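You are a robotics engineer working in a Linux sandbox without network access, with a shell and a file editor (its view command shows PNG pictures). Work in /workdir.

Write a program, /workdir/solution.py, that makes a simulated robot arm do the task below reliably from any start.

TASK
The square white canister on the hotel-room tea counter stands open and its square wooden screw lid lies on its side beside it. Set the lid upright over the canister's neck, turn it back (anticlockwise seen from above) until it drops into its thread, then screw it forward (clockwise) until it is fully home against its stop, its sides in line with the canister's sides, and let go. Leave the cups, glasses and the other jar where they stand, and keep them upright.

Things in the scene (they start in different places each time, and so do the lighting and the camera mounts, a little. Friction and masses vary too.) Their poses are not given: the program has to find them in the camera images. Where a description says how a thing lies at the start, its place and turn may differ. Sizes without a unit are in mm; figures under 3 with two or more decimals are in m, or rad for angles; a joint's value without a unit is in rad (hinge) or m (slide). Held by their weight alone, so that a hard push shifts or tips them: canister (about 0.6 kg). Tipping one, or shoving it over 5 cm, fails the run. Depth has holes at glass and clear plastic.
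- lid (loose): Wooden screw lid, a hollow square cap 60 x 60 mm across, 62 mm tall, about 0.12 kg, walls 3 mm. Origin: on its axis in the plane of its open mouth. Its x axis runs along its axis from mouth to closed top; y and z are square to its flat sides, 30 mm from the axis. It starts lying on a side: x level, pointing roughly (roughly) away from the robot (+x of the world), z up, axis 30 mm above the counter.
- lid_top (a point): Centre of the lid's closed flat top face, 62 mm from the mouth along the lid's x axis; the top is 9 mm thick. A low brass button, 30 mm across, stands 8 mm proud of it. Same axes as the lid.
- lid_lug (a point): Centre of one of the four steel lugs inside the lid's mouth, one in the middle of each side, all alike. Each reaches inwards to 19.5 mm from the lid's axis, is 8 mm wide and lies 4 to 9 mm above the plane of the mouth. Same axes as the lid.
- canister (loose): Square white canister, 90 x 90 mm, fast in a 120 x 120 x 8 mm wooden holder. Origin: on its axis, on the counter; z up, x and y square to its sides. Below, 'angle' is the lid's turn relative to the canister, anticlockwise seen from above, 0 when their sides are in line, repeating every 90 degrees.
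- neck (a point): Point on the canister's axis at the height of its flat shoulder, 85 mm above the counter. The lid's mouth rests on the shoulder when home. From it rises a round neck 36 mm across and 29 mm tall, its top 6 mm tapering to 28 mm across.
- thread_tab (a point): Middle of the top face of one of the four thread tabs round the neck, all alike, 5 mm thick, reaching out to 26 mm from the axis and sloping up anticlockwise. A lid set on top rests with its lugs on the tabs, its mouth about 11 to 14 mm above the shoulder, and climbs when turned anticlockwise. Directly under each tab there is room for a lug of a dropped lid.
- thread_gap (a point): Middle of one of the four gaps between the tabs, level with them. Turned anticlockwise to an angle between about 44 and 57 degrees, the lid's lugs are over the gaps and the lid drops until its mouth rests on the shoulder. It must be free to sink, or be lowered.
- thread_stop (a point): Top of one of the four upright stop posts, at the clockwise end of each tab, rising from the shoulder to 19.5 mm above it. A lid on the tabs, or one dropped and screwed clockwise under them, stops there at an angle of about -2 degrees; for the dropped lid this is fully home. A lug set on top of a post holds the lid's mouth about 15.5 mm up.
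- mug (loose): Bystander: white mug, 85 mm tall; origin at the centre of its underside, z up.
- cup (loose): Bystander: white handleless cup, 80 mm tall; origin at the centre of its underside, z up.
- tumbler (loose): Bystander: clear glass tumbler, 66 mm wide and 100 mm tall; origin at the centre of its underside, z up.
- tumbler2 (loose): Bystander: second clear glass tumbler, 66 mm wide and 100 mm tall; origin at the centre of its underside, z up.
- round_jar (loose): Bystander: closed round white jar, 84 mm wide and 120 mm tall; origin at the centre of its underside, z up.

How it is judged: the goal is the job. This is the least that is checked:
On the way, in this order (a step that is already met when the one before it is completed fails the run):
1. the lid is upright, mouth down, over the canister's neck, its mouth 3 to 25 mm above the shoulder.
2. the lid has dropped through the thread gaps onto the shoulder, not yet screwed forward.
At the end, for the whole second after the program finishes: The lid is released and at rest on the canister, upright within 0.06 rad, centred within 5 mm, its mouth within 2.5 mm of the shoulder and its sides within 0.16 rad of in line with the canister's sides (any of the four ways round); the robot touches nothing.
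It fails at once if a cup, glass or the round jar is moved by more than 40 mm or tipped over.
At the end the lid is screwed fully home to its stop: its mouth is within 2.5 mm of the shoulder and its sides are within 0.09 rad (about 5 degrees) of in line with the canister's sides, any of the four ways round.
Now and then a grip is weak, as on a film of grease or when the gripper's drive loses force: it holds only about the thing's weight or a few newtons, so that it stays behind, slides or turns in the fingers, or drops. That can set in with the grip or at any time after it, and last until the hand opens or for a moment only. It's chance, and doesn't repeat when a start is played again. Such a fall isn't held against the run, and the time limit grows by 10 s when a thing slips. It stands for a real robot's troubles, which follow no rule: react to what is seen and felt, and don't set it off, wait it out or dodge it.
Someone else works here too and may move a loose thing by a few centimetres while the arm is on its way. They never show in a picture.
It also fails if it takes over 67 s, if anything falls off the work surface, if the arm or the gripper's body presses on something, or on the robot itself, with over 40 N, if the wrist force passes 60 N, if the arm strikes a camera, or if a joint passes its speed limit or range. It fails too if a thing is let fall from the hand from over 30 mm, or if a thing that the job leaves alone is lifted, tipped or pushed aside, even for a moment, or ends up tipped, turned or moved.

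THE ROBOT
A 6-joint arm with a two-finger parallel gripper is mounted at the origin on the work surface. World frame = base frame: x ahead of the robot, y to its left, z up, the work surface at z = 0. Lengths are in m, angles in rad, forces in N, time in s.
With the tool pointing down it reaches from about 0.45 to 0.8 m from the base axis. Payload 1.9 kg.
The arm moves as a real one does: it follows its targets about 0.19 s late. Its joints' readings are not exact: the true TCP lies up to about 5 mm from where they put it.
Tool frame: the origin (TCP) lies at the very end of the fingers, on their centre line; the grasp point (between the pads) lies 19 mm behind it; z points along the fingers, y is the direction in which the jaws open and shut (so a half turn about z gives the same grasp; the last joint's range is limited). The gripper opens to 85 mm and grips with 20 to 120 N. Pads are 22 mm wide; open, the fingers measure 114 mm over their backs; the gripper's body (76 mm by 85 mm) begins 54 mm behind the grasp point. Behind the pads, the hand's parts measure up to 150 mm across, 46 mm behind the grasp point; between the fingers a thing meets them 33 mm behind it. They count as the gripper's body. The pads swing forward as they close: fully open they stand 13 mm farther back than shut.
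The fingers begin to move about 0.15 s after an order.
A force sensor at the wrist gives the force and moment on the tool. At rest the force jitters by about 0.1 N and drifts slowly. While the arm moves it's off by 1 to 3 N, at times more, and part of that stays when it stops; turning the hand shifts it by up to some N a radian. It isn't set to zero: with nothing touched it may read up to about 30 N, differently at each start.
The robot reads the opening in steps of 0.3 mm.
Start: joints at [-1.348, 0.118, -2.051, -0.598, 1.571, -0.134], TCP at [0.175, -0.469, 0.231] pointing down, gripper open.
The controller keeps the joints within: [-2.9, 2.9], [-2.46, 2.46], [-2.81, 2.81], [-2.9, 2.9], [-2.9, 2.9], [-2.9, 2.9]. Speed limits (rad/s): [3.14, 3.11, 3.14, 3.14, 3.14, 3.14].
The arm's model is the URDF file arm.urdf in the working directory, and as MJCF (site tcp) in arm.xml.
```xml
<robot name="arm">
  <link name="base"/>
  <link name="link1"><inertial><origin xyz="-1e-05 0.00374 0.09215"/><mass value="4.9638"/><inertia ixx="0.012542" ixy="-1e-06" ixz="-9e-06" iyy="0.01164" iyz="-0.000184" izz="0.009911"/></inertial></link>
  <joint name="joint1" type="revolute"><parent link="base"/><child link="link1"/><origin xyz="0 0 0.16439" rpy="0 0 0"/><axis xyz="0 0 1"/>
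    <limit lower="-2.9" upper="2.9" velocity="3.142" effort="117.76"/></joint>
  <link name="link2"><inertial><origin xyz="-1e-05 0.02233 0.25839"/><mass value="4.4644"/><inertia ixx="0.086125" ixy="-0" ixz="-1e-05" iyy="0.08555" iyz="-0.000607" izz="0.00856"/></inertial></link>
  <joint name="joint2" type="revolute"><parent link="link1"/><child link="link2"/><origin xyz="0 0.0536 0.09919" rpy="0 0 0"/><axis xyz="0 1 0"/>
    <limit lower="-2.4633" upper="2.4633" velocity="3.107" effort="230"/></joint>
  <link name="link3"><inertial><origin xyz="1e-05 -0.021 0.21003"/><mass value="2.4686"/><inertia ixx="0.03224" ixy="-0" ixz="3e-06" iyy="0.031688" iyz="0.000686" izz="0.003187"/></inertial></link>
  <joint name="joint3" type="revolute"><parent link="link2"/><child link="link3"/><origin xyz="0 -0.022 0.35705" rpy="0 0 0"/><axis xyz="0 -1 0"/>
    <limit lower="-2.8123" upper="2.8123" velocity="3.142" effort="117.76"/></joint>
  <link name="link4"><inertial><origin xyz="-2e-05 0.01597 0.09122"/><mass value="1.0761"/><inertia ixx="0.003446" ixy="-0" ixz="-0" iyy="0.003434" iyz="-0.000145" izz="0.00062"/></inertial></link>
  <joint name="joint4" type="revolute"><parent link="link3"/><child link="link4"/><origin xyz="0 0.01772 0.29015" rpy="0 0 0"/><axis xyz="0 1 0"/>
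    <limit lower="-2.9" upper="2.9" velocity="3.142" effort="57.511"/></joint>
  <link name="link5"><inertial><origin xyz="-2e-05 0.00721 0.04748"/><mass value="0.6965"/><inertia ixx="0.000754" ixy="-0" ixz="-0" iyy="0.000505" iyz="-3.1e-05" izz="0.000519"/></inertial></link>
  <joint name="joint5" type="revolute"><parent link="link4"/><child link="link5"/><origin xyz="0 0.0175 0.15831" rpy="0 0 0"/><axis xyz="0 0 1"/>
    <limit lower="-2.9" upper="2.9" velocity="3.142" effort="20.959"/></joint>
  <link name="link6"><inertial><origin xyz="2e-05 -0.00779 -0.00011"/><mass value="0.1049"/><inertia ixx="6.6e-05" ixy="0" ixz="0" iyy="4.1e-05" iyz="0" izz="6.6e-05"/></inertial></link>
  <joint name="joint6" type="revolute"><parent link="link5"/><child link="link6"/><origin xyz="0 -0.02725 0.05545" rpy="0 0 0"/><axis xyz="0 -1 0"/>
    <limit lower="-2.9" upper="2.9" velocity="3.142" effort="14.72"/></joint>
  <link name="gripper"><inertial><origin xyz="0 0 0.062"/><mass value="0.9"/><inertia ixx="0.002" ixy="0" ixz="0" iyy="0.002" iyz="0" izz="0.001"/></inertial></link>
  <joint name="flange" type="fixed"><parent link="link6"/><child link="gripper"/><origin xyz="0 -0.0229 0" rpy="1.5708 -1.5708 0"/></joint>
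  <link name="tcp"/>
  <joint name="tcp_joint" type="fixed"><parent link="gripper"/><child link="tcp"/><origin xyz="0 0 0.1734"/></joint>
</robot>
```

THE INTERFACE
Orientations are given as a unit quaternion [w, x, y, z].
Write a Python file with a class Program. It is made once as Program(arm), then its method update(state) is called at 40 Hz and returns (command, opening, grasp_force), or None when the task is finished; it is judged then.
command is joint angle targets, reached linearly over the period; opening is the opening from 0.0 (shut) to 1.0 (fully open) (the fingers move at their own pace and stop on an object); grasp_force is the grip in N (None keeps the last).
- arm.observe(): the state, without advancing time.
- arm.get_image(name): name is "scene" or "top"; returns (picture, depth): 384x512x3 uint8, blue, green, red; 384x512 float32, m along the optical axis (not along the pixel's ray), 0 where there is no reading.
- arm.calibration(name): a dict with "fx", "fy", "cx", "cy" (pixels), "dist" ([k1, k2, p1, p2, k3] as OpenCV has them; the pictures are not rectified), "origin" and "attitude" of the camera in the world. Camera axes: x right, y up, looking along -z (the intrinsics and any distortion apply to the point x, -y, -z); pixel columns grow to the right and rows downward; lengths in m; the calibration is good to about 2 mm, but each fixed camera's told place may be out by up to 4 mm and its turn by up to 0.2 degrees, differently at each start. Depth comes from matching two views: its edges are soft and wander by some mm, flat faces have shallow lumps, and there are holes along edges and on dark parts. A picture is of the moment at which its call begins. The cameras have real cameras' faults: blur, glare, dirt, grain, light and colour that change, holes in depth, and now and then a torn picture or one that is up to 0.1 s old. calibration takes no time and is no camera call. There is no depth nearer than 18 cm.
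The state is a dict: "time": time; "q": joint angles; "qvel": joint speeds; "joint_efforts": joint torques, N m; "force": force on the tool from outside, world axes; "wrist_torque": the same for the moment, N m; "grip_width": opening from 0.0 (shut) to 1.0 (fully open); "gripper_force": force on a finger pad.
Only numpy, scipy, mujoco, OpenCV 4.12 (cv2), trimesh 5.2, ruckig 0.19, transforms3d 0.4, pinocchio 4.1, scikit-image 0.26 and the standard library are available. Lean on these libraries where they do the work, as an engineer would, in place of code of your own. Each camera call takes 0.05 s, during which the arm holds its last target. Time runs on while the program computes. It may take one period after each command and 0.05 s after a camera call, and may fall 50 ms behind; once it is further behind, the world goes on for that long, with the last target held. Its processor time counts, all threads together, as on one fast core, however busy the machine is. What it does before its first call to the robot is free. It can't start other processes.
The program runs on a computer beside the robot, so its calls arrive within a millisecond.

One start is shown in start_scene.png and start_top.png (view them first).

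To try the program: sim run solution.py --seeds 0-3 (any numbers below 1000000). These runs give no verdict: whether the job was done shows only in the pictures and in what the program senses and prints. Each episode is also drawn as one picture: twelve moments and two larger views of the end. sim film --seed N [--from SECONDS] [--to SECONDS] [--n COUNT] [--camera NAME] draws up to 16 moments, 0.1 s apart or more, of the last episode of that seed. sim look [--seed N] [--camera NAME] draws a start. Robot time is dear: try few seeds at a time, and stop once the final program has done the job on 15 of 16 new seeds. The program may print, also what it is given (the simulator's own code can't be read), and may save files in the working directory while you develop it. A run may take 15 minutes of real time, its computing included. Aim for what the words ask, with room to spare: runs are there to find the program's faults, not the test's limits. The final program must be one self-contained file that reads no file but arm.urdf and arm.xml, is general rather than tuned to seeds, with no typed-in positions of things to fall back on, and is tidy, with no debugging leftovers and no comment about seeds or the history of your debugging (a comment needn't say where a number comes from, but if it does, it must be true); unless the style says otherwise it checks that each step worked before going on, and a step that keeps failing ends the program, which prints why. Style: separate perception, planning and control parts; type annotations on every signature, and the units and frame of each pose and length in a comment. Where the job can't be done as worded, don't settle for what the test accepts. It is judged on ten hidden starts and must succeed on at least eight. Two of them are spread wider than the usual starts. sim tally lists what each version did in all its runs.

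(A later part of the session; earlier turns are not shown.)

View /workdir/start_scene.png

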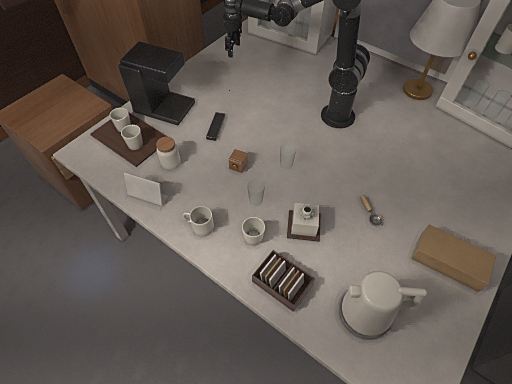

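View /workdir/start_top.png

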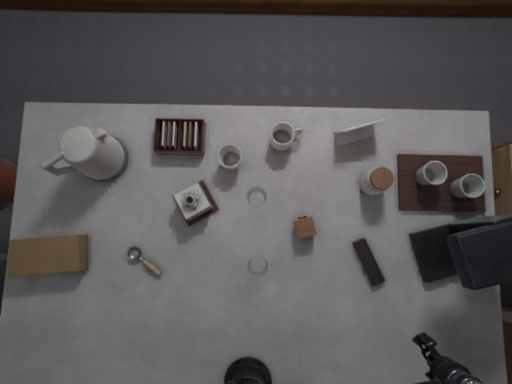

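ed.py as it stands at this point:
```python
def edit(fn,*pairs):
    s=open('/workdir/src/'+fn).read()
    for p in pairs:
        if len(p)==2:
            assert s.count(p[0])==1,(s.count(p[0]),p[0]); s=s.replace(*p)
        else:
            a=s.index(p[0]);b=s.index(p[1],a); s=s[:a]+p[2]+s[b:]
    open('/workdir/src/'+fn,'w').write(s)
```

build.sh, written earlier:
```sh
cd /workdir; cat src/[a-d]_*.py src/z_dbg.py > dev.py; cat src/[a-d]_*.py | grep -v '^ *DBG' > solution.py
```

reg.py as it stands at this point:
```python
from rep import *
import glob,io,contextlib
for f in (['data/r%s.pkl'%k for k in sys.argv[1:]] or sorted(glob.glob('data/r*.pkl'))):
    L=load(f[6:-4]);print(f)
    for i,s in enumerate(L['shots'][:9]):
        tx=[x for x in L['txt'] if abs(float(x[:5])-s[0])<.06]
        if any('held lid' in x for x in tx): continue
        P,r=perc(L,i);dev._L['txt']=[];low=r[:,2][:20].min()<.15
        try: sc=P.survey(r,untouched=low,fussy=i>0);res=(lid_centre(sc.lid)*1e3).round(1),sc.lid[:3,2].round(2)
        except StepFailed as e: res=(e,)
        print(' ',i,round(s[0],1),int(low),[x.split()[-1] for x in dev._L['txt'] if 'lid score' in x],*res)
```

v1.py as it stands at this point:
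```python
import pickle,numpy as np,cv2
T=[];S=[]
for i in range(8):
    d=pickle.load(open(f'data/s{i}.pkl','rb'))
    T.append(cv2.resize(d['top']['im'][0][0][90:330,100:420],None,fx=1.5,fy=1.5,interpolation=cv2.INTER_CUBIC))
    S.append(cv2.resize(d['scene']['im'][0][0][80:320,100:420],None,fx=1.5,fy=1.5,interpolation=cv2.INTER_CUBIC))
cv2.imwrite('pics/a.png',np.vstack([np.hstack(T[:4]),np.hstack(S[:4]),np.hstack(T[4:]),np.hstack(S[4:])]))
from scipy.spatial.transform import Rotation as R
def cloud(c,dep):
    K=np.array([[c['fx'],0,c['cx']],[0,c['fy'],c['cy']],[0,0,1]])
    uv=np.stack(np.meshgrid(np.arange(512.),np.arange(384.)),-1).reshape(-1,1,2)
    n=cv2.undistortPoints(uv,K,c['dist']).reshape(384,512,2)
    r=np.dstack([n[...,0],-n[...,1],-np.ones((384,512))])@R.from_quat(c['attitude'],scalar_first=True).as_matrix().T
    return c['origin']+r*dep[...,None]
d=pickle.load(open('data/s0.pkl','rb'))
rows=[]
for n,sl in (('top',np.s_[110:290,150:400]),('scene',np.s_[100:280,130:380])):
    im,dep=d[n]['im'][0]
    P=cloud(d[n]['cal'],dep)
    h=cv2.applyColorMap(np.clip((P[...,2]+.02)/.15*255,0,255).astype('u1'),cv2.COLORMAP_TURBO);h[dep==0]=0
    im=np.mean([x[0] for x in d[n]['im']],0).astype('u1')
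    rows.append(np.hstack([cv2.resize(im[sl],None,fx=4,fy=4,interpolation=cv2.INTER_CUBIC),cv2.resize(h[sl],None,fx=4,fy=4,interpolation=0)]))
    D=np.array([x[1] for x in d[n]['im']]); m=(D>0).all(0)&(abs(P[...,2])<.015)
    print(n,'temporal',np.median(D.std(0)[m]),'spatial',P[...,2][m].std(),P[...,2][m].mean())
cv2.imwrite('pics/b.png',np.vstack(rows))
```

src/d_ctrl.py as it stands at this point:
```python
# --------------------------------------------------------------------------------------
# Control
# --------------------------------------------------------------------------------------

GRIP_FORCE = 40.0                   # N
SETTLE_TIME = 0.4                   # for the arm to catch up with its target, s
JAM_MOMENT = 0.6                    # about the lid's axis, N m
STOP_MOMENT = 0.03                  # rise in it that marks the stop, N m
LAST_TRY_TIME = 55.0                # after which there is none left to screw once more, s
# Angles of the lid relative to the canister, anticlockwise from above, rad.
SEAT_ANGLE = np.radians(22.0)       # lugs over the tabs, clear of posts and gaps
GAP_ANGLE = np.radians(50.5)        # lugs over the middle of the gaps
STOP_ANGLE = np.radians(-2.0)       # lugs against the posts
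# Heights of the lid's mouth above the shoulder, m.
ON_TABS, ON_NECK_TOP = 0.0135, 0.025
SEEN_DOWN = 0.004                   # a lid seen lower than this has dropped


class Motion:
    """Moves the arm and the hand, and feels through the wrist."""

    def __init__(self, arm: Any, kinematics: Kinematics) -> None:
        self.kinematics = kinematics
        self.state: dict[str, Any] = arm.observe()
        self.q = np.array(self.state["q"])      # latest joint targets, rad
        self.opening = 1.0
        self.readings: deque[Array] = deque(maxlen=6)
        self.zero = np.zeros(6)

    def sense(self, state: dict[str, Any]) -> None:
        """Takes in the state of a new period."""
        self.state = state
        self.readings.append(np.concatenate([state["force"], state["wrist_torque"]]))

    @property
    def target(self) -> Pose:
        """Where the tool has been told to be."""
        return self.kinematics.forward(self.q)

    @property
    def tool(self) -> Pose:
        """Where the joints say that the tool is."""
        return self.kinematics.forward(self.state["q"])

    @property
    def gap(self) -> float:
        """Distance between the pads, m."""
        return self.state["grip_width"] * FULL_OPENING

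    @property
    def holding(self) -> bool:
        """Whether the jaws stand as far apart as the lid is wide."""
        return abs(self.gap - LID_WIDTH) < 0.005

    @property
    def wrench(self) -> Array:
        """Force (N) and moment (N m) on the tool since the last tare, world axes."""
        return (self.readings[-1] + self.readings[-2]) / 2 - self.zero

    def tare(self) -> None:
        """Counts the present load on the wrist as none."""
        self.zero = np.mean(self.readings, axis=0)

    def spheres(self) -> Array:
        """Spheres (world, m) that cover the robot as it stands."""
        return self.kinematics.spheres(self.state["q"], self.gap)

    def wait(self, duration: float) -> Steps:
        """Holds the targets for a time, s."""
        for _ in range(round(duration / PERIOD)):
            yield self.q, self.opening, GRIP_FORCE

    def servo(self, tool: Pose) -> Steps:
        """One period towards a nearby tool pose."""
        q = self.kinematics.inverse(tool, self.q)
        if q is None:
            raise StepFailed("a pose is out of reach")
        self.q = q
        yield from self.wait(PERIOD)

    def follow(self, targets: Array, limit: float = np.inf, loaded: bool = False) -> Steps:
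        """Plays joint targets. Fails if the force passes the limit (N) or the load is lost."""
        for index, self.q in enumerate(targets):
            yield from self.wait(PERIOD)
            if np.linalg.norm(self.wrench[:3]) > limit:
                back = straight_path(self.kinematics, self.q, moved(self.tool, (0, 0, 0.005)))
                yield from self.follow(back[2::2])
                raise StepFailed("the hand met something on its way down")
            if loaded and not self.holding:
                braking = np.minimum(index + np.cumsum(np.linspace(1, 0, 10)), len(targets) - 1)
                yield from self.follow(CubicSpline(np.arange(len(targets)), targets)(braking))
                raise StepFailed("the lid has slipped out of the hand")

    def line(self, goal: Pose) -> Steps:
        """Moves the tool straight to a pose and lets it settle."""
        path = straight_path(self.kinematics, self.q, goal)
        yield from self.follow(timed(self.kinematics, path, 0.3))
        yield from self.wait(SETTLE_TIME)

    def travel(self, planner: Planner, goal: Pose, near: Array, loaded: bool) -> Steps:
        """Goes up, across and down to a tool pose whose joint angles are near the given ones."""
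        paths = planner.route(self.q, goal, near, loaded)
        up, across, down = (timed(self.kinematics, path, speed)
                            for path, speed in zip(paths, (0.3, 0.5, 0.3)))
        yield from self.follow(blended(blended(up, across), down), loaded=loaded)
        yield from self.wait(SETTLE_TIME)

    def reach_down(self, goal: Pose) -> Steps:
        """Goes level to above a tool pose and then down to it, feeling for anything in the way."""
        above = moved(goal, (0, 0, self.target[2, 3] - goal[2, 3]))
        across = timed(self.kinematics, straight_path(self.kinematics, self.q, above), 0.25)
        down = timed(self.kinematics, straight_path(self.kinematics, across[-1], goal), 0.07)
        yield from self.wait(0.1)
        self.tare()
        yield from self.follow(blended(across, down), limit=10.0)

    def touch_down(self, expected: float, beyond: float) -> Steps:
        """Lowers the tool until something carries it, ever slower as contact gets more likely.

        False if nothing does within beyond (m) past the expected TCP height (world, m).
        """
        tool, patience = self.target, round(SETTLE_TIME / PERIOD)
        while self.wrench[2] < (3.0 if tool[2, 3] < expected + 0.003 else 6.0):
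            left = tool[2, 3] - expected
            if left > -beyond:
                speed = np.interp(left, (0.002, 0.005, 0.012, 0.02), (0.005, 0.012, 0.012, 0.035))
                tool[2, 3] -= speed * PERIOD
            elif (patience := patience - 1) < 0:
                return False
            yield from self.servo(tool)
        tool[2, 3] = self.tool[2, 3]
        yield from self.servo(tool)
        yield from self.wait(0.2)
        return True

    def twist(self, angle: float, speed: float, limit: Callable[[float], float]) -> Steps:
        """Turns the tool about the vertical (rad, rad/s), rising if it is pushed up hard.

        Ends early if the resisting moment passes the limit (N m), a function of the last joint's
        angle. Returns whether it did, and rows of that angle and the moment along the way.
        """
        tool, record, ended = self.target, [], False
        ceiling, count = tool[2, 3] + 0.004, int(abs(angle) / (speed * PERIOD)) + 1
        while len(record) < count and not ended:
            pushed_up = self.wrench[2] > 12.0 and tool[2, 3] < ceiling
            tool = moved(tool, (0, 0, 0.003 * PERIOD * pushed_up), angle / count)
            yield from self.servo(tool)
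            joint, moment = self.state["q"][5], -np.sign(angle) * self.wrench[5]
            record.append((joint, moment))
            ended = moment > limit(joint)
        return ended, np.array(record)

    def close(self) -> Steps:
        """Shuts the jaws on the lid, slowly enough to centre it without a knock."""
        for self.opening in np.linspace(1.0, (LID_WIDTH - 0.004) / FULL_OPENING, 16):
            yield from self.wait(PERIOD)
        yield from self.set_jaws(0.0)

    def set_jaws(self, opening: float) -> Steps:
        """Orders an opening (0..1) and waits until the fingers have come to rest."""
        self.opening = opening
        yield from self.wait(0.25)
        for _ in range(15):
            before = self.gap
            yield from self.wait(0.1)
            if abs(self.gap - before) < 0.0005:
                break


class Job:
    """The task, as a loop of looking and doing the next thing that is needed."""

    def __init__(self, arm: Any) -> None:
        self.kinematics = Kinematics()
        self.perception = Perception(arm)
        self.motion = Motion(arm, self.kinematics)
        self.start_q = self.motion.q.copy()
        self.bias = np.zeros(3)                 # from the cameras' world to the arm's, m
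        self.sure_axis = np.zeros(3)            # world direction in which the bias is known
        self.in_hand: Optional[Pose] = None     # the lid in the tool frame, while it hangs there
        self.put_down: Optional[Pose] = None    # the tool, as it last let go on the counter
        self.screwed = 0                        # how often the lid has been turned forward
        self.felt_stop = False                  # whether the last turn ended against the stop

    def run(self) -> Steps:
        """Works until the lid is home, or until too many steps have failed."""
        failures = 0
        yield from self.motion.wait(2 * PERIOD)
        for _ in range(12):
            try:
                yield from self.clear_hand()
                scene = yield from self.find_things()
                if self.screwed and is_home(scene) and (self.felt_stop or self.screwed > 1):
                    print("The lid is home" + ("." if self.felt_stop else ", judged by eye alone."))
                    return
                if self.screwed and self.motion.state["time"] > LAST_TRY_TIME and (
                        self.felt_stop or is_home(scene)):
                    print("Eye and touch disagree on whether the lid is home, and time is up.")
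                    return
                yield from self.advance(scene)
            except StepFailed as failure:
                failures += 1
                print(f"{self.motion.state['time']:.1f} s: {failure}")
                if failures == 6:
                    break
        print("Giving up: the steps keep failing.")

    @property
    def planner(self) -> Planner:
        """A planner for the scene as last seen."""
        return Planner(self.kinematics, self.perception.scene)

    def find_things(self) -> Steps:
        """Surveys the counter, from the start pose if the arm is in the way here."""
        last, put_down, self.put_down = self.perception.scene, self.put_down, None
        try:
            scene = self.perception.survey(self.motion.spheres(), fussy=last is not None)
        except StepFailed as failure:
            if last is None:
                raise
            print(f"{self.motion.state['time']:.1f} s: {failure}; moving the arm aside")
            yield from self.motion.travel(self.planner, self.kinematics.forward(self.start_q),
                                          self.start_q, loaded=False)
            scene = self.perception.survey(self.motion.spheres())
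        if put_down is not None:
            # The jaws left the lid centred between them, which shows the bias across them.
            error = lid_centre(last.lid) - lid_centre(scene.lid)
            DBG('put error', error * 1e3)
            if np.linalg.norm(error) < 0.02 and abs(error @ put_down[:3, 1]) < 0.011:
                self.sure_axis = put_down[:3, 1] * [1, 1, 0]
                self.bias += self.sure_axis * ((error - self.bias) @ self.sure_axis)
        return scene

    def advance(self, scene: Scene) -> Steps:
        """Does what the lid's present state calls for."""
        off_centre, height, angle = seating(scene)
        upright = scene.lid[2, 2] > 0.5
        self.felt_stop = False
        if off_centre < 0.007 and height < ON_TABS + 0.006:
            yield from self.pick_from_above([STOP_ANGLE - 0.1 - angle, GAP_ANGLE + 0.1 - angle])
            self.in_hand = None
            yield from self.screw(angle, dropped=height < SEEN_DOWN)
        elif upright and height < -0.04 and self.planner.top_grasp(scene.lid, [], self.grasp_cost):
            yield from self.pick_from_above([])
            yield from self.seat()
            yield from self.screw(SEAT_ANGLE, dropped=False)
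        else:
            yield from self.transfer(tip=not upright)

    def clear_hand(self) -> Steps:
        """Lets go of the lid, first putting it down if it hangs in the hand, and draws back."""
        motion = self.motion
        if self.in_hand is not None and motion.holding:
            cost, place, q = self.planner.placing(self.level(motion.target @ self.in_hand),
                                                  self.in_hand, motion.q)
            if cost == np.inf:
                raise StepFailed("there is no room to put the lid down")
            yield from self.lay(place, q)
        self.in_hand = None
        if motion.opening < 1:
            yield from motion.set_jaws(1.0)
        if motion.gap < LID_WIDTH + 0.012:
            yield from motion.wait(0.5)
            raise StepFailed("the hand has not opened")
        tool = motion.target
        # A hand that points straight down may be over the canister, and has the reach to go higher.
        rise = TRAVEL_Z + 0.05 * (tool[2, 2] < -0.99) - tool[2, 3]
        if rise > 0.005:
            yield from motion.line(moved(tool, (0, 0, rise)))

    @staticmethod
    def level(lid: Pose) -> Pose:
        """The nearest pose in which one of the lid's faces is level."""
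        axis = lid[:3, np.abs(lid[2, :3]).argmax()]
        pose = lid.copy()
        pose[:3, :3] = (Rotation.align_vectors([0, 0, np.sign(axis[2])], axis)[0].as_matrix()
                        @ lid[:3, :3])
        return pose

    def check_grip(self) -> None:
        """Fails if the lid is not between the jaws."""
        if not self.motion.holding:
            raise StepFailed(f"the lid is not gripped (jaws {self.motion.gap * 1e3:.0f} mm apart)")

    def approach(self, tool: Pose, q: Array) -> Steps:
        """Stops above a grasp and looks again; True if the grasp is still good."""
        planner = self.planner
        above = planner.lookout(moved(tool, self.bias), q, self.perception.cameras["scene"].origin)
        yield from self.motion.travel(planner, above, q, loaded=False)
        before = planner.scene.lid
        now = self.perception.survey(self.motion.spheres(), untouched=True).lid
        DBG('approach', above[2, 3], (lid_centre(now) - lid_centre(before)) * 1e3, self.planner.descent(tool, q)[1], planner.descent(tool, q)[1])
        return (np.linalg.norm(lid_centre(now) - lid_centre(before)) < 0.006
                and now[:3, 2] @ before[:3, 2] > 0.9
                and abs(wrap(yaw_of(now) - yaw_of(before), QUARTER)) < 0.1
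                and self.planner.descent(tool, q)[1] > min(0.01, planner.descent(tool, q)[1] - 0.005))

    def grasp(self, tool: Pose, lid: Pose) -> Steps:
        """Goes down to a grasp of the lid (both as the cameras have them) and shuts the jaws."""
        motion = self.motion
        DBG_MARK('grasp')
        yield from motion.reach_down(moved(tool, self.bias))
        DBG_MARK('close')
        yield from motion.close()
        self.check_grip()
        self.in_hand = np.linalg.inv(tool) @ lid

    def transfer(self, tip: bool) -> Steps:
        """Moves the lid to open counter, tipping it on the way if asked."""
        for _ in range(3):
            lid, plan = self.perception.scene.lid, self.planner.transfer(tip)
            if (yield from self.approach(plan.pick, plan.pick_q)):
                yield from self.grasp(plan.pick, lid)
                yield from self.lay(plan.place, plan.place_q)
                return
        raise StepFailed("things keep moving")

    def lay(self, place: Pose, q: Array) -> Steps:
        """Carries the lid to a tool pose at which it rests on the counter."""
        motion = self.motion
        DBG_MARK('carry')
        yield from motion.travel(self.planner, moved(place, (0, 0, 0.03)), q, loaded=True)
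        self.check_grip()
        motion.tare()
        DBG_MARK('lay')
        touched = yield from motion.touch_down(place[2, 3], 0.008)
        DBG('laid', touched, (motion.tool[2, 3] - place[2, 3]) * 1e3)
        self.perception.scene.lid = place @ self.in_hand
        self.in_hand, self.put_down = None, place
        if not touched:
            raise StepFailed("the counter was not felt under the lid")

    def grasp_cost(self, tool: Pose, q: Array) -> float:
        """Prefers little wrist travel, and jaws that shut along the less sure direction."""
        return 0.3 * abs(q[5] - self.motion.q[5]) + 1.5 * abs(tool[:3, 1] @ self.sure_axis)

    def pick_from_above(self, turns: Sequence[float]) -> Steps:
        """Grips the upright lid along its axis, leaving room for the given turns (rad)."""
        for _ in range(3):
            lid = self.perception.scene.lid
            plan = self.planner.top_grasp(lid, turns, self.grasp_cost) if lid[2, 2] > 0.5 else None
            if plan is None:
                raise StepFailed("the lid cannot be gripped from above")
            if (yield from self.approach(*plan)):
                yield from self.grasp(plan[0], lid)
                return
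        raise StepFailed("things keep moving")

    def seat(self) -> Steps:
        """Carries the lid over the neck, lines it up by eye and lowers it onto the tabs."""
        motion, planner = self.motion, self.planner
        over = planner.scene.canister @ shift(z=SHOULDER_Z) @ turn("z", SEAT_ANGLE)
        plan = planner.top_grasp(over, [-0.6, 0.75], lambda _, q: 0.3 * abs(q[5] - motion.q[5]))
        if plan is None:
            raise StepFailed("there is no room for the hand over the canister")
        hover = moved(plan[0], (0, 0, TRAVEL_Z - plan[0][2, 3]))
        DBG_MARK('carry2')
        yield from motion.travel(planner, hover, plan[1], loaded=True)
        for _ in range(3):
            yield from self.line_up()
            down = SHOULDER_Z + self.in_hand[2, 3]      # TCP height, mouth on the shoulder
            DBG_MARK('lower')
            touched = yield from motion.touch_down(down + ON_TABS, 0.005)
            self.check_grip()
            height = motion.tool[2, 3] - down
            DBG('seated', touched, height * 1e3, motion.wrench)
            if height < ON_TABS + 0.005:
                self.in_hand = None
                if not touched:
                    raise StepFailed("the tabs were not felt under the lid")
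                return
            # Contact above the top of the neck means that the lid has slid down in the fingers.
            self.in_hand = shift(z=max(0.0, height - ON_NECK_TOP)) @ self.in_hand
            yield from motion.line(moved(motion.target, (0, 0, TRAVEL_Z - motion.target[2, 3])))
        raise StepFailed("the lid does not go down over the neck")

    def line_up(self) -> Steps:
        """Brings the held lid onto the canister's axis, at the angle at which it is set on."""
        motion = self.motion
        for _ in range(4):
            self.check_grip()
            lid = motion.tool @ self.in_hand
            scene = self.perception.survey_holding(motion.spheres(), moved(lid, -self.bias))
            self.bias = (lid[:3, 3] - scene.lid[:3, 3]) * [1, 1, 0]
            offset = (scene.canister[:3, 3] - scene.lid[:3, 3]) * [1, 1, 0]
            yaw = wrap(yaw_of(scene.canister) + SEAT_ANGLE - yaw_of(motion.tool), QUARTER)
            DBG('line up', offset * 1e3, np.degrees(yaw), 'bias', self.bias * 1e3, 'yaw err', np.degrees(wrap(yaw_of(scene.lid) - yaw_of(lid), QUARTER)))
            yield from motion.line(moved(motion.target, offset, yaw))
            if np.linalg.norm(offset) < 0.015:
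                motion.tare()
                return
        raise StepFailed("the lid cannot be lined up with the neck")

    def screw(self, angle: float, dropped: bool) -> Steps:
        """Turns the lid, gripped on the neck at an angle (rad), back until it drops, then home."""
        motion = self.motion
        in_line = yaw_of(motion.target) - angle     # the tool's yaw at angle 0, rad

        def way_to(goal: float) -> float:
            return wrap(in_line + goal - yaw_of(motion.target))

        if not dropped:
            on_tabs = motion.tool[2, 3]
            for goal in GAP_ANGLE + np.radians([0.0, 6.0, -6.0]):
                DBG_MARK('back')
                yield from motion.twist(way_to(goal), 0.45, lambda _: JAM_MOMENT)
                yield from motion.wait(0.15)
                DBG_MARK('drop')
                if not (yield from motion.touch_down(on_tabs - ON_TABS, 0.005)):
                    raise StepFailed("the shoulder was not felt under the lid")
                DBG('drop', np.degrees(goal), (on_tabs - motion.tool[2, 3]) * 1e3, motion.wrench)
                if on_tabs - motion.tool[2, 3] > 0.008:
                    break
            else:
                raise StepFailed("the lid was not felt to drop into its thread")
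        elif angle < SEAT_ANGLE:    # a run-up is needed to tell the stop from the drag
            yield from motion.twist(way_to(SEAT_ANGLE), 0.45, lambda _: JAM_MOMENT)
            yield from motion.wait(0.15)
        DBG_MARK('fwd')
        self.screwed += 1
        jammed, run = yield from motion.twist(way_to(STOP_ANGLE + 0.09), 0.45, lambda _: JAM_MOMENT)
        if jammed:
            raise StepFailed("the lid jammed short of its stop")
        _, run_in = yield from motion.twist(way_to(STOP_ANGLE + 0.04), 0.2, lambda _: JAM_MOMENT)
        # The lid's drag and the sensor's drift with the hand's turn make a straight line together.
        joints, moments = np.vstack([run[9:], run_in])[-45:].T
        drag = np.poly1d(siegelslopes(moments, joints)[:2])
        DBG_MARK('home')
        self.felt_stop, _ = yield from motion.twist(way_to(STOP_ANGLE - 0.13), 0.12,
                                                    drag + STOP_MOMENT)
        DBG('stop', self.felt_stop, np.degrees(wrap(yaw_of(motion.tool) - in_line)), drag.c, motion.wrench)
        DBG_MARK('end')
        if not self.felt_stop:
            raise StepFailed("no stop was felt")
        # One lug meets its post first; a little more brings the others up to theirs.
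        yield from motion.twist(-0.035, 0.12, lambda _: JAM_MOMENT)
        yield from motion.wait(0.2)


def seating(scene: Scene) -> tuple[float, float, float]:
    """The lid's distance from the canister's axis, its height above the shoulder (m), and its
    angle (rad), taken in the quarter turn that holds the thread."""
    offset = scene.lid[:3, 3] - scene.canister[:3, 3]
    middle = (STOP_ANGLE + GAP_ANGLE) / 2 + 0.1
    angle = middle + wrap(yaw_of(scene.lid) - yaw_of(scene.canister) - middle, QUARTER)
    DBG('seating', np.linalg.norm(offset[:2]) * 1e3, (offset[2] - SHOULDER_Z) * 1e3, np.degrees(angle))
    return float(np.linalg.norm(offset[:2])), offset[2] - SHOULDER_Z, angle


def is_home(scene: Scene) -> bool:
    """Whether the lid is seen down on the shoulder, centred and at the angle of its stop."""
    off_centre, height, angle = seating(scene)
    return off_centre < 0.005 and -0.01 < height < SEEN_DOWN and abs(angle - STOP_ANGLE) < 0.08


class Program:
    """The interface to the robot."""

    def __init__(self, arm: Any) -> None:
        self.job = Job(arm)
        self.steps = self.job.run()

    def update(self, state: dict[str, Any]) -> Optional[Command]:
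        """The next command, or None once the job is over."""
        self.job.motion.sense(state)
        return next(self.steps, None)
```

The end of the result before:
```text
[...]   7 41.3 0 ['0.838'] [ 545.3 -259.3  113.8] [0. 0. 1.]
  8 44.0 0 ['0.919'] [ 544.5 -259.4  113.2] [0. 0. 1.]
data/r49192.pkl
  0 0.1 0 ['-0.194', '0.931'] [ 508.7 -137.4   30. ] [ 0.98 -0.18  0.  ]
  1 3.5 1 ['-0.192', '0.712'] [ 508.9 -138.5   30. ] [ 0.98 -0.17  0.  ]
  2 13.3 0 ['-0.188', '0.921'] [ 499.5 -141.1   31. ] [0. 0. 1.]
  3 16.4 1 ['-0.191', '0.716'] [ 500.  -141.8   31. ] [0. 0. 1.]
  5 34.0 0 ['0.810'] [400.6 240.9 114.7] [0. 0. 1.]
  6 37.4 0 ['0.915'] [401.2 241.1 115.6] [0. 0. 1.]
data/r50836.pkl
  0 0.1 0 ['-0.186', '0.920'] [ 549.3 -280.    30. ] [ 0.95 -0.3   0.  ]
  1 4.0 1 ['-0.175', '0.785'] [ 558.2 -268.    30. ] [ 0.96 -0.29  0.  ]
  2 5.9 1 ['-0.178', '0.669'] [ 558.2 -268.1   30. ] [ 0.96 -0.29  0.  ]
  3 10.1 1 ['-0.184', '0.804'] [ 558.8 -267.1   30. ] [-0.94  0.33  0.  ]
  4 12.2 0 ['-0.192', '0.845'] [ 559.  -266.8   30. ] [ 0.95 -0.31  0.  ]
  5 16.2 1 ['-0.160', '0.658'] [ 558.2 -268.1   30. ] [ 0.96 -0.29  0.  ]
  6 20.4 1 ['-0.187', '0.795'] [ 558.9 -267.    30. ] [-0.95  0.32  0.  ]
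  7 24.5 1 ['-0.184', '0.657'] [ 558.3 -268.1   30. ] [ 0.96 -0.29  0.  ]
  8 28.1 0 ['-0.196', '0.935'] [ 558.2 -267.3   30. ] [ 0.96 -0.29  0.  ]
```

```bash
cd /workdir; rm data/r*; sim run dev.py --seeds 4,5,7,8,10,11 | grep -v drawn
```

```text
seed 4: ran (40.48 s, 3.86 s of it while the program computed)
  peaks (forces smoothed over 0.04 s; joint_speed as a share of its limit): {'wrist_N': 5.98, 'joint_speed': 0.51}
  printed:
      0.1 transfer 0.704 lean 30.000 60.000 room 0.041 0.041 [ 0.567 -0.216] [ 0.564 -0.215]
      3.7 approach 0.094 [ 2.147 -1.326  0.   ] 0.041 0.041
     12.5 laid True -2.467
     14.3 put error [ 5.753  1.805 -0.   ]
     17.4 approach 0.102 [ 0.28 -2.18  0.  ] 0.053 0.053
     22.6 line up [ 3.605  1.351 -0.   ] 0.477 bias [4.358 1.369 0.   ] yaw err -1.201
     27.0 seated True 13.680 [-1.247 -0.172  6.69  -0.042  0.272  0.002]
     30.2 drop 50.500 13.498 [ 0.259  0.093  6.459 -0.184  0.209 -0.037]
     32.9 stop True -2.104 [0.046 0.015] [-1.221 -0.387  6.397  0.055  0.047  0.094]
     35.2 seating 0.262 -1.839 -2.925
    The lid is home.
    DONE at 35.2417
     38.5 seating 1.094 -2.471 -2.281
    CHECK canister moved [-0.546 -0.25 ] -2.6 glasses [4.    5.657]
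    log 45808
seed 5: ran (38.83 s, 4.18 s of it while the program computed)
  peaks (forces smoothed over 0.04 s; joint_speed as a share of its limit): {'wrist_N': 8.25, 'joint_speed': 0.51}
  printed:
      0.1 transfer 0.495 lean 40.000 50.000 room 0.040 0.045 [0.571 0.219] [0.582 0.215]
      4.6 approach 0.095 [-0.389  0.967  0.   ] 0.040 0.040
     11.9 laid True 6.717
     13.7 put error [ 1.708  3.345 -0.   ]
     16.8 approach 0.102 [0.834 2.675 0.   ] 0.053 0.053
     22.2 line up [ 1.795  1.926 -0.   ] -0.434 bias [2.153 3.234 0.   ] yaw err -2.491
     26.4 seated True 14.086 [-1.453  1.715  4.437  0.445  0.361  0.009]
     29.7 drop 50.500 13.441 [-0.572 -0.66   5.356 -0.06   0.16   0.128]
     31.8 stop True 2.187 [-0.382 -0.181] [ 0.15   3.135  7.609  0.614  0.059 -0.042]
     34.1 seating 0.144 -2.788 -2.055
    The lid is home.
    DONE at 34.0583
     36.8 seating 0.202 -3.138 -0.590
    CHECK canister moved [-0.422 -2.348] -1.1 glasses [5.657 4.   ]
    log 49061
seed 7: ran (40.91 s, 3.96 s of it while the program computed)
  peaks (forces smoothed over 0.04 s; joint_speed as a share of its limit): {'wrist_N': 10.54, 'joint_speed': 0.51}
  printed:
      0.1 transfer 0.530 lean 40.000 50.000 room 0.040 0.045 [0.454 0.267] [0.459 0.265]
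      4.6 approach 0.095 [0.31  1.369 0.   ] 0.040 0.040
     13.8 laid True -2.459
     15.6 put error [ 2.028  1.403 -0.   ]
     18.7 approach 0.102 [0.329 0.127 0.   ] 0.053 0.053
     24.3 line up [ 4.072 -0.586 -0.   ] -0.314 bias [4.486 0.787 0.   ] yaw err -0.387
     28.4 seated True 14.618 [-1.578  1.547  5.545  0.354  0.345 -0.001]
     31.6 drop 50.500 13.399 [-1.893  0.067  5.292 -0.045  0.189  0.018]
     33.8 stop True 2.178 [-0.061  0.004] [ 1.407  2.018  7.516  0.291 -0.091  0.041]
     36.0 seating 0.908 -2.128 -0.397
    The lid is home.
    DONE at 36.0333
     38.7 seating 0.231 -3.871 0.766
    CHECK canister moved [-0.376 -1.439] -0.7 glasses [4. 4.]
    log 45978
seed 8: ran (41.4 s, 4.78 s of it while the program computed)
  peaks (forces smoothed over 0.04 s; joint_speed as a share of its limit): {'wrist_N': 7.29, 'joint_speed': 0.51}; upsets: ['lid was moved 16 mm at 2.5 s']
  printed:
      0.1 transfer 0.698 lean 30.000 60.000 room 0.041 0.041 [ 0.551 -0.28 ] [ 0.544 -0.276]
      3.6 approach 0.094 [ 8.899 12.595  0.   ] 0.041 0.041
      3.6 transfer 0.696 lean 30.000 60.000 room 0.041 0.041 [ 0.56  -0.268] [ 0.564 -0.256]
      5.7 approach 0.094 [-0.563 -0.496  0.   ] 0.041 0.041
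     12.9 laid True 4.093
     14.7 put error [2.237 4.034 0.   ]
     17.8 approach 0.102 [-0.554 -0.251  0.   ] 0.053 0.053
     23.4 line up [-1.476  5.134 -0.   ] 0.113 bias [-1.437  4.373  0.   ] yaw err -0.361
     27.7 seated True 14.025 [-0.067 -0.803  5.258 -0.237 -0.045 -0.   ]
     30.9 drop 50.500 13.440 [-1.216  2.16   5.549 -0.185  0.057  0.02 ]
     33.5 stop True -1.114 [-0.034  0.005] [-0.403 -2.144  8.287 -0.254 -0.107  0.038]
     35.7 seating 0.008 -3.072 -3.472
    The lid is home.
    DONE at 35.7083
     39.4 seating 1.099 -4.953 -2.933
    CHECK canister moved [0.072 0.196] -1.6 glasses [0. 4.]
    log 50836
seed 10: ran (38.2 s, 3.52 s of it while the program computed)
  peaks (forces smoothed over 0.04 s; joint_speed as a share of its limit): {'wrist_N': 8.3, 'joint_speed': 0.51}
  printed:
      0.1 transfer 0.740 lean 40.000 50.000 room 0.021 0.045 [ 0.517 -0.207] [ 0.523 -0.237]
      3.5 approach 0.095 [-1.677 -2.042  0.   ] 0.021 0.021
     11.0 laid True 4.951
     12.8 put error [ 1.345 -3.714  0.   ]
     15.9 approach 0.102 [-0.968 -1.81   0.   ] 0.053 0.053
     21.2 line up [-0.779 -0.614 -0.   ] -0.148 bias [-0.637 -1.611  0.   ] yaw err -1.216
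     25.4 seated True 14.336 [-1.316  0.171  6.081 -0.002  0.283 -0.016]
     28.7 drop 50.500 13.449 [-0.633 -0.225  5.877 -0.193  0.198  0.137]
     30.8 stop True 1.865 [-0.299  0.08 ] [-0.568  0.549  8.174  0.166  0.114 -0.053]
     33.1 seating 0.413 -0.828 -2.948
    The lid is home.
    DONE at 33.0917
     36.2 seating 0.936 -2.985 -2.017
    CHECK canister moved [0.179 0.308] -0.1 glasses [0. 0.]
    log 49887
seed 11: ran (40.95 s, 3.98 s of it while the program computed)
  peaks (forces smoothed over 0.04 s; joint_speed as a share of its limit): {'wrist_N': 9.84, 'joint_speed': 0.51}
  printed:
      0.1 transfer 0.513 lean 40.000 50.000 room 0.040 0.045 [ 0.383 -0.267] [ 0.384 -0.257]
      3.3 approach 0.095 [-2.372 -1.379  0.   ] 0.040 0.040
     11.9 laid True -1.059
     13.8 put error [ 5.387  1.277 -0.   ]
     17.0 approach 0.102 [ 0.792 -1.395  0.   ] 0.053 0.053
     22.9 line up [ 4.304  3.631 -0.   ] -0.005 bias [2.851 2.735 0.   ] yaw err -0.474
     27.1 seated True 14.687 [-0.813 -0.382  5.631 -0.064  0.221 -0.001]
     30.3 drop 50.500 13.517 [-0.757  0.161  6.308 -0.166  0.31   0.019]
     33.1 stop True -2.477 [-0.041  0.061] [-1.957 -0.493  7.303  0.205  0.244  0.054]
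     35.3 seating 0.273 -0.064 -2.864
    The lid is home.
    DONE at 35.3417
     38.9 seating 1.565 -5.756 -2.029
    CHECK canister moved [0.007 0.492] -3.2 glasses [0. 0.]
    log 46875
6 run
```

```bash
cd /workdir; cat > p2.py <<'E'
import sys,glob
src=open('plot.py').read();exec(src[:src.index("L=pickle")])
R=[]
for f in sorted(glob.glob('data/r*.pkl'))[:8]:
    L=pickle.load(open(f,'rb'));a=np.array(L['log']);te=[t for t,n in L['marks'] if n=='home'][0]
    a=a[(a[:,0]>te-2.2)&(a[:,0]<te+1.8)];w=a[:,13:19]-a[0,21:27]
    R.append(np.hstack([panel(a[:,0],w[:,5:],f+' Mz',L['marks'],900),panel(a[:,0],w[:,:3],'F',L['marks'],900)]))
cv2.imwrite('pics/b.png',np.vstack(R))
E
python3 p2.py
```

View /workdir/pics/b.png

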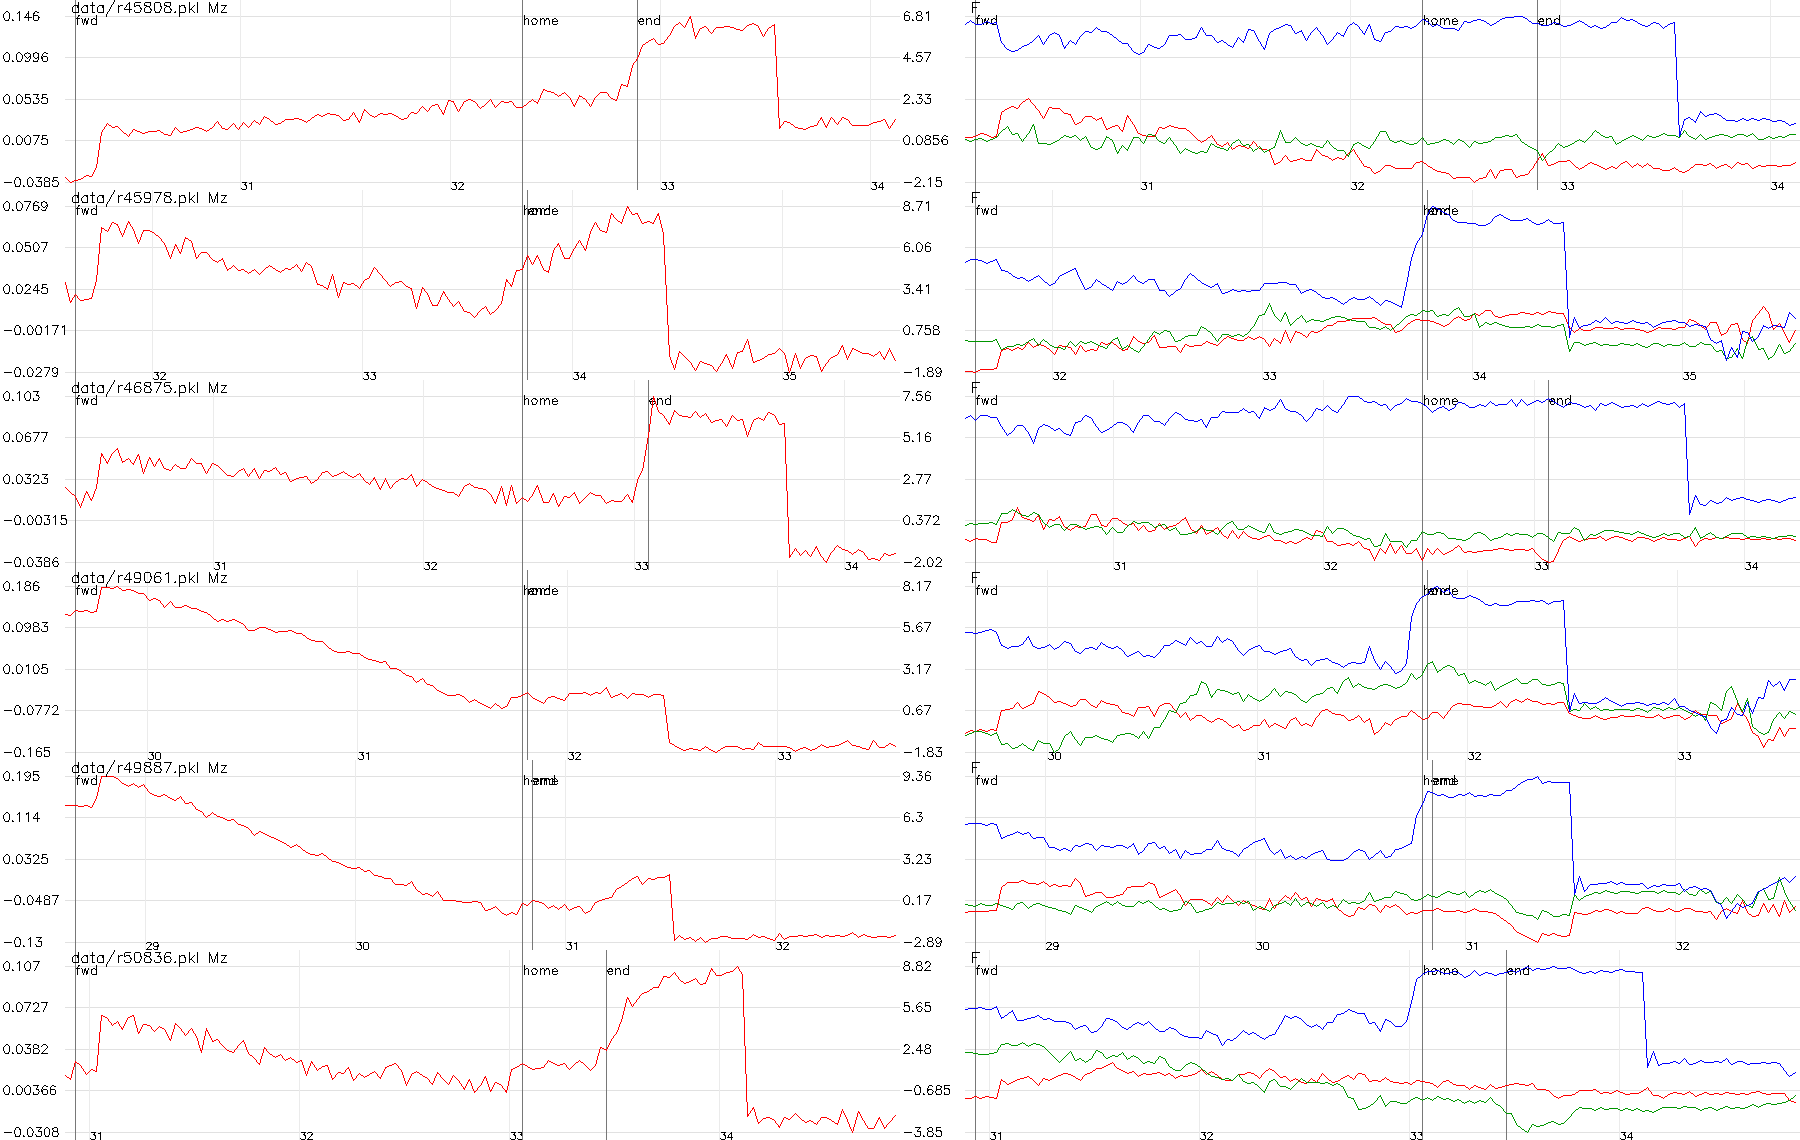

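```bash
cd /workdir; python3 - <<'E'
from ed import edit
edit('d_ctrl.py',
('''            joint, moment = self.state["q"][5], -np.sign(angle) * self.wrench[5]
''','''            joint = self.state["q"][5]
            moment = -np.sign(angle) * self.wrench[5] - DRAG_ARM * abs(self.wrench[2])
'''),
('''        Ends early if the resisting moment passes the limit (N m), a function of the last joint's
        angle. Returns whether it did, and rows of that angle and the moment along the way.''',
'''        Ends early if the resisting moment, less the drag from pressing down, passes the limit
        (N m), a function of the last joint's angle. Returns whether it did, and rows of that
        angle and the moment along the way.'''),
("LAST_TRY_TIME =","DRAG_ARM = 0.005                    # moment per newton that presses the lid down, m\nLAST_TRY_TIME ="),
("# The lid's drag and the sensor's drift with the hand's turn make a straight line together.","# The sensor drifts as the hand turns; the stop shows as a rise above that trend."),
("drag = np.poly1d","trend = np.poly1d"),("drag + STOP_MOMENT","trend + STOP_MOMENT"),("drag.c,","trend.c,"),
("twist(-0.035, 0.12,","twist(min(-0.015, way_to(STOP_ANGLE - 0.045)), 0.12,"),
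)
E
sh build.sh; rm data/r*; sim run dev.py --seeds 12-19 | grep -v drawn
```

```text
seed 12: ran (39.87 s, 4.04 s of it while the program computed)
  peaks (forces smoothed over 0.04 s; joint_speed as a share of its limit): {'wrist_N': 6.93, 'joint_speed': 0.51}
  printed:
      0.1 transfer 0.473 lean 40.000 50.000 room 0.040 0.045 [0.577 0.262] [0.582 0.256]
      4.7 approach 0.095 [-0.921  0.903  0.   ] 0.040 0.040
     12.6 laid True 3.138
     14.3 put error [ 0.24  -0.617  0.   ]
     17.4 approach 0.102 [1.368 1.067 0.   ] 0.053 0.053
     22.9 line up [ 1.935 -2.105 -0.   ] -0.343 bias [ 1.954 -1.084  0.   ] yaw err -0.098
     27.2 seated True 13.792 [-1.071  0.501  5.639  0.134  0.22   0.002]
     30.4 drop 50.500 13.476 [-0.4    0.669  5.842 -0.003  0.217 -0.172]
     32.9 stop True -0.909 [0.326 0.142] [-2.228  1.408  7.14   0.427  0.319  0.209]
     35.2 seating 0.292 -2.777 -1.952
    The lid is home.
    DONE at 35.2167
     37.8 seating 0.357 -3.116 -2.638
    CHECK canister moved [-0.052 -1.069] -2.0 glasses [4. 0.]
    log 49653
seed 13: ran (40.83 s, 4.51 s of it while the program computed)
  peaks (forces smoothed over 0.04 s; joint_speed as a share of its limit): {'wrist_N': 7.64, 'joint_speed': 0.51}; upsets: ['lid was moved 32 mm at 3.0 s']
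  printed:
      0.1 transfer 1.052 lean 30.000 60.000 room 0.020 0.041 [0.547 0.17 ] [0.522 0.174]
      4.4 approach 0.094 [-17.24  -27.402   0.   ] 0.022 0.020
      4.4 transfer 1.901 lean 20.000 70.000 room 0.028 0.025 [0.53  0.142] [0.503 0.152]
      6.5 approach 0.092 [0.119 0.035 0.   ] 0.031 0.028
     13.5 laid True 3.909
     15.3 put error [-1.571 -2.455  0.   ]
     18.6 approach 0.102 [2.211 0.638 0.   ] 0.053 0.053
     24.0 line up [-1.515 -3.403 -0.   ] -0.259 bias [-0.862 -1.701  0.   ] yaw err -1.337
     28.1 seated True 14.431 [-1.568  2.296  5.3    0.513  0.405  0.01 ]
     31.3 drop 50.500 13.436 [ 0.293  0.338  5.35  -0.043  0.196  0.045]
     33.5 stop True 1.548 [-0.038  0.013] [-0.366  2.943  7.647  0.394 -0.006  0.091]
     36.1 seating 0.406 -3.771 -2.242
    The lid is home.
    DONE at 36.1333
     38.7 seating 0.342 -4.221 -1.349
    CHECK canister moved [-0.552 -2.29 ] -2.6 glasses [4. 4.]
    log 49999
seed 14: ran (40.29 s, 3.74 s of it while the program computed)
  peaks (forces smoothed over 0.04 s; joint_speed as a share of its limit): {'wrist_N': 7.22, 'joint_speed': 0.51}
  printed:
      0.1 transfer 0.519 lean 40.000 50.000 room 0.040 0.035 [0.522 0.245] [0.52  0.245]
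      4.5 approach 0.095 [-0.688 -0.211  0.   ] 0.040 0.040
     13.2 laid True 1.081
     14.9 put error [ 1.007  0.132 -0.   ]
     18.0 approach 0.102 [0.435 0.162 0.   ] 0.053 0.053
     23.2 line up [ 0.661 -3.239 -0.   ] -0.076 bias [ 0.888 -1.808  0.   ] yaw err -0.980
     27.4 seated True 14.250 [-1.215  0.068  5.174  0.057  0.266 -0.004]
     30.6 drop 50.500 13.507 [-1.099  0.402  5.856 -0.05   0.31  -0.06 ]
     33.1 stop True -0.972 [0.067 0.001] [ 1.776  2.433  7.895  0.665 -0.452  0.126]
     35.4 seating 0.221 -2.084 -0.653
    The lid is home.
    DONE at 35.4
     38.2 seating 0.455 -3.412 -0.561
    CHECK canister moved [-1.761 -2.258] -1.7 glasses [0. 0.]
    log 49806
seed 15: ran (40.31 s, 4.11 s of it while the program computed)
  peaks (forces smoothed over 0.04 s; joint_speed as a share of its limit): {'wrist_N': 11.12, 'joint_speed': 0.51}
  printed:
      0.1 transfer 0.542 lean 40.000 50.000 room 0.040 0.045 [ 0.424 -0.178] [ 0.443 -0.176]
      3.6 approach 0.095 [-1.116 -0.091  0.   ] 0.040 0.040
     12.2 laid True -0.455
     14.1 put error [ 1.825 -2.831 -0.   ]
     17.3 approach 0.102 [0.066 0.473 0.   ] 0.053 0.053
     22.8 line up [-0.218 -0.428 -0.   ] -0.042 bias [ 0.025 -1.404  0.   ] yaw err -0.418
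     26.7 seated True 14.836 [-0.882  0.012  4.83   0.004  0.218  0.007]
     29.9 drop 50.500 13.516 [-1.742 -1.01   5.71  -0.106  0.238  0.041]
     32.4 stop True -1.312 [-0.082  0.049] [ 1.633  0.859  7.11   0.358 -0.157  0.053]
     34.7 seating 0.277 -4.906 -2.508
    The lid is home.
    DONE at 34.6917
     38.2 seating 1.323 -4.259 -1.646
    CHECK canister moved [-1.49  -0.156] -2.2 glasses [4. 4.]
    log 47932
seed 16: ran (61.78 s, 9.75 s of it while the program computed)
  peaks (forces smoothed over 0.04 s; joint_speed as a share of its limit): {'wrist_N': 6.91, 'joint_speed': 0.51}; upsets: ['lid was moved 20 mm at 2.7 s']
  printed:
      0.1 transfer 0.532 lean 40.000 50.000 room 0.040 0.034 [0.524 0.115] [0.521 0.125]
      4.1 approach 0.095 [18.42  -5.517  0.   ] 0.040 0.040
      4.1 transfer 0.483 lean 40.000 50.000 room 0.040 0.037 [0.542 0.11 ] [0.541 0.105]
      6.2 approach 0.095 [-0.375  0.357  0.   ] 0.040 0.040
     15.0 laid True 0.164
     16.8 put error [ 0.789  2.818 -0.   ]
     19.9 approach 0.102 [-0.763  0.308  0.   ] 0.053 0.053
     25.1 line up [ 0.669 -0.582 -0.   ] -0.346 bias [0.591 0.452 0.   ] yaw err -3.069
     29.1 seated True 14.611 [-0.803  0.346  4.792  0.103  0.184  0.004]
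     32.4 drop 50.500 13.504 [0.47  0.621 5.287 0.177 0.142 0.05 ]
     34.7 stop True 0.162 [-0.018  0.031] [-0.492  2.695  8.318  0.654 -0.342  0.083]
     37.1 seating 1.211 6.615 -6.606
     37.1 seating 1.211 6.615 -6.606
    40.0 s: the lid is no longer to be seen
    41.5 s: the lid is not to be seen; moving the arm aside
     44.6 seating 0.320 -0.234 -2.606
     44.6 seating 0.320 -0.234 -2.606
    47.2 s: the lid is no longer to be seen
    48.8 s: the lid is not to be seen; moving the arm aside
     52.0 seating 0.400 -0.643 -2.592
     52.0 seating 0.400 -0.643 -2.592
    54.8 s: the lid is no longer to be seen
    56.5 s: the lid is not to be seen; moving the arm aside
     59.7 seating 0.518 -0.123 -2.567
     59.7 seating 0.518 -0.123 -2.567
    Eye and touch disagree on whether the lid is home, and time is up.
    DONE at 59.7
    log 45832
seed 17: ran (40.0 s, 3.98 s of it while the program computed)
  peaks (forces smoothed over 0.04 s; joint_speed as a share of its limit): {'wrist_N': 8.43, 'joint_speed': 0.51}
  printed:
      0.1 transfer 0.456 lean 40.000 50.000 room 0.040 0.045 [ 0.432 -0.25 ] [ 0.444 -0.257]
      3.4 approach 0.095 [-1.266 -1.243  0.   ] 0.040 0.040
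     11.4 laid True 2.744
     13.3 put error [ 2.19  -2.905  0.   ]
     16.6 approach 0.102 [-0.123 -0.625  0.   ] 0.053 0.053
     22.1 line up [ 0.547 -0.2   -0.   ] 0.173 bias [ 0.687 -1.285  0.   ] yaw err -0.425
     26.3 seated True 14.145 [-0.25   0.598  2.896  0.135  0.054  0.001]
     29.5 drop 50.500 13.839 [ 0.381 -0.25   2.644  0.097  0.059 -0.039]
     32.4 stop True -3.786 [-0.055  0.019] [ 0.868  1.539  0.268  0.081 -0.117  0.027]
     34.4 seating 0.205 -3.961 -1.413
    The lid is home.
    DONE at 34.4417
     38.0 seating 0.118 -4.054 -1.530
    CHECK canister moved [-0.978 -0.977] -2.8 glasses [4. 4.]
    log 51894
seed 18: ran (58.79 s, 10.24 s of it while the program computed)
  peaks (forces smoothed over 0.04 s; joint_speed as a share of its limit): {'wrist_N': 1.56, 'joint_speed': 0.28}; upsets: ['lid was moved 35 mm at 3.0 s']
  printed:
      0.1 transfer 0.518 lean 40.000 50.000 room 0.040 0.045 [0.577 0.206] [0.582 0.195]
    4.2 s: the lid is no longer to be seen
    5.8 s: the lid is not to be seen; moving the arm aside
      9.5 transfer 0.740 lean 30.000 60.000 room 0.041 0.041 [0.608 0.222] [0.602 0.214]
    13.9 s: the lid is no longer to be seen
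    15.6 s: the lid is not to be seen; moving the arm aside
     19.4 transfer 0.740 lean 30.000 60.000 room 0.041 0.041 [0.608 0.222] [0.602 0.214]
    23.7 s: the lid is no longer to be seen
    25.4 s: the lid is not to be seen; moving the arm aside
     29.1 transfer 0.740 lean 30.000 60.000 room 0.041 0.041 [0.608 0.222] [0.602 0.214]
    33.4 s: the lid is no longer to be seen
    35.1 s: the lid is not to be seen; moving the arm aside
     38.9 transfer 0.740 lean 30.000 60.000 room 0.041 0.041 [0.608 0.222] [0.602 0.214]
    43.1 s: the lid is no longer to be seen
    44.8 s: the lid is not to be seen; moving the arm aside
     48.5 transfer 0.740 lean 30.000 60.000 room 0.041 0.041 [0.608 0.222] [0.602 0.214]
    52.9 s: the lid is no longer to be seen
    Giving up: the steps keep failing.
    DONE at 52.8667
    CHECK canister moved [-0.054 -0.012] -0.0 glasses [4. 0.]
    log 47152
seed 19: ran (39.98 s, 4.12 s of it while the program computed)
  peaks (forces smoothed over 0.04 s; joint_speed as a share of its limit): {'wrist_N': 11.71, 'joint_speed': 0.51}
  printed:
      0.1 transfer 0.636 lean 40.000 50.000 room 0.040 0.045 [0.443 0.146] [0.442 0.176]
      4.3 approach 0.095 [-0.613  0.499  0.   ] 0.040 0.040
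     12.6 laid True 0.902
     14.4 put error [-0.342 -0.611 -0.   ]
     17.6 approach 0.102 [0.505 1.288 0.   ] 0.053 0.053
     23.0 line up [-0.048 -0.922 -0.   ] -0.306 bias [ 0.399 -0.401  0.   ] yaw err -0.515
     27.1 seated True 14.212 [-0.91   0.419  5.956  0.119  0.219 -0.007]
     30.2 drop 50.500 13.523 [-1.43   0.3    6.131 -0.035  0.255 -0.018]
     32.9 stop True -2.299 [-0.062 -0.008] [ 1.056  1.732  8.155  0.483 -0.247  0.059]
     35.2 seating 0.933 -2.124 -1.884
    The lid is home.
    DONE at 35.2167
     37.8 seating 0.344 -2.850 -1.318
    CHECK canister moved [-0.436 -0.515] -1.8 glasses [0. 4.]
    log 49160
8 run
```

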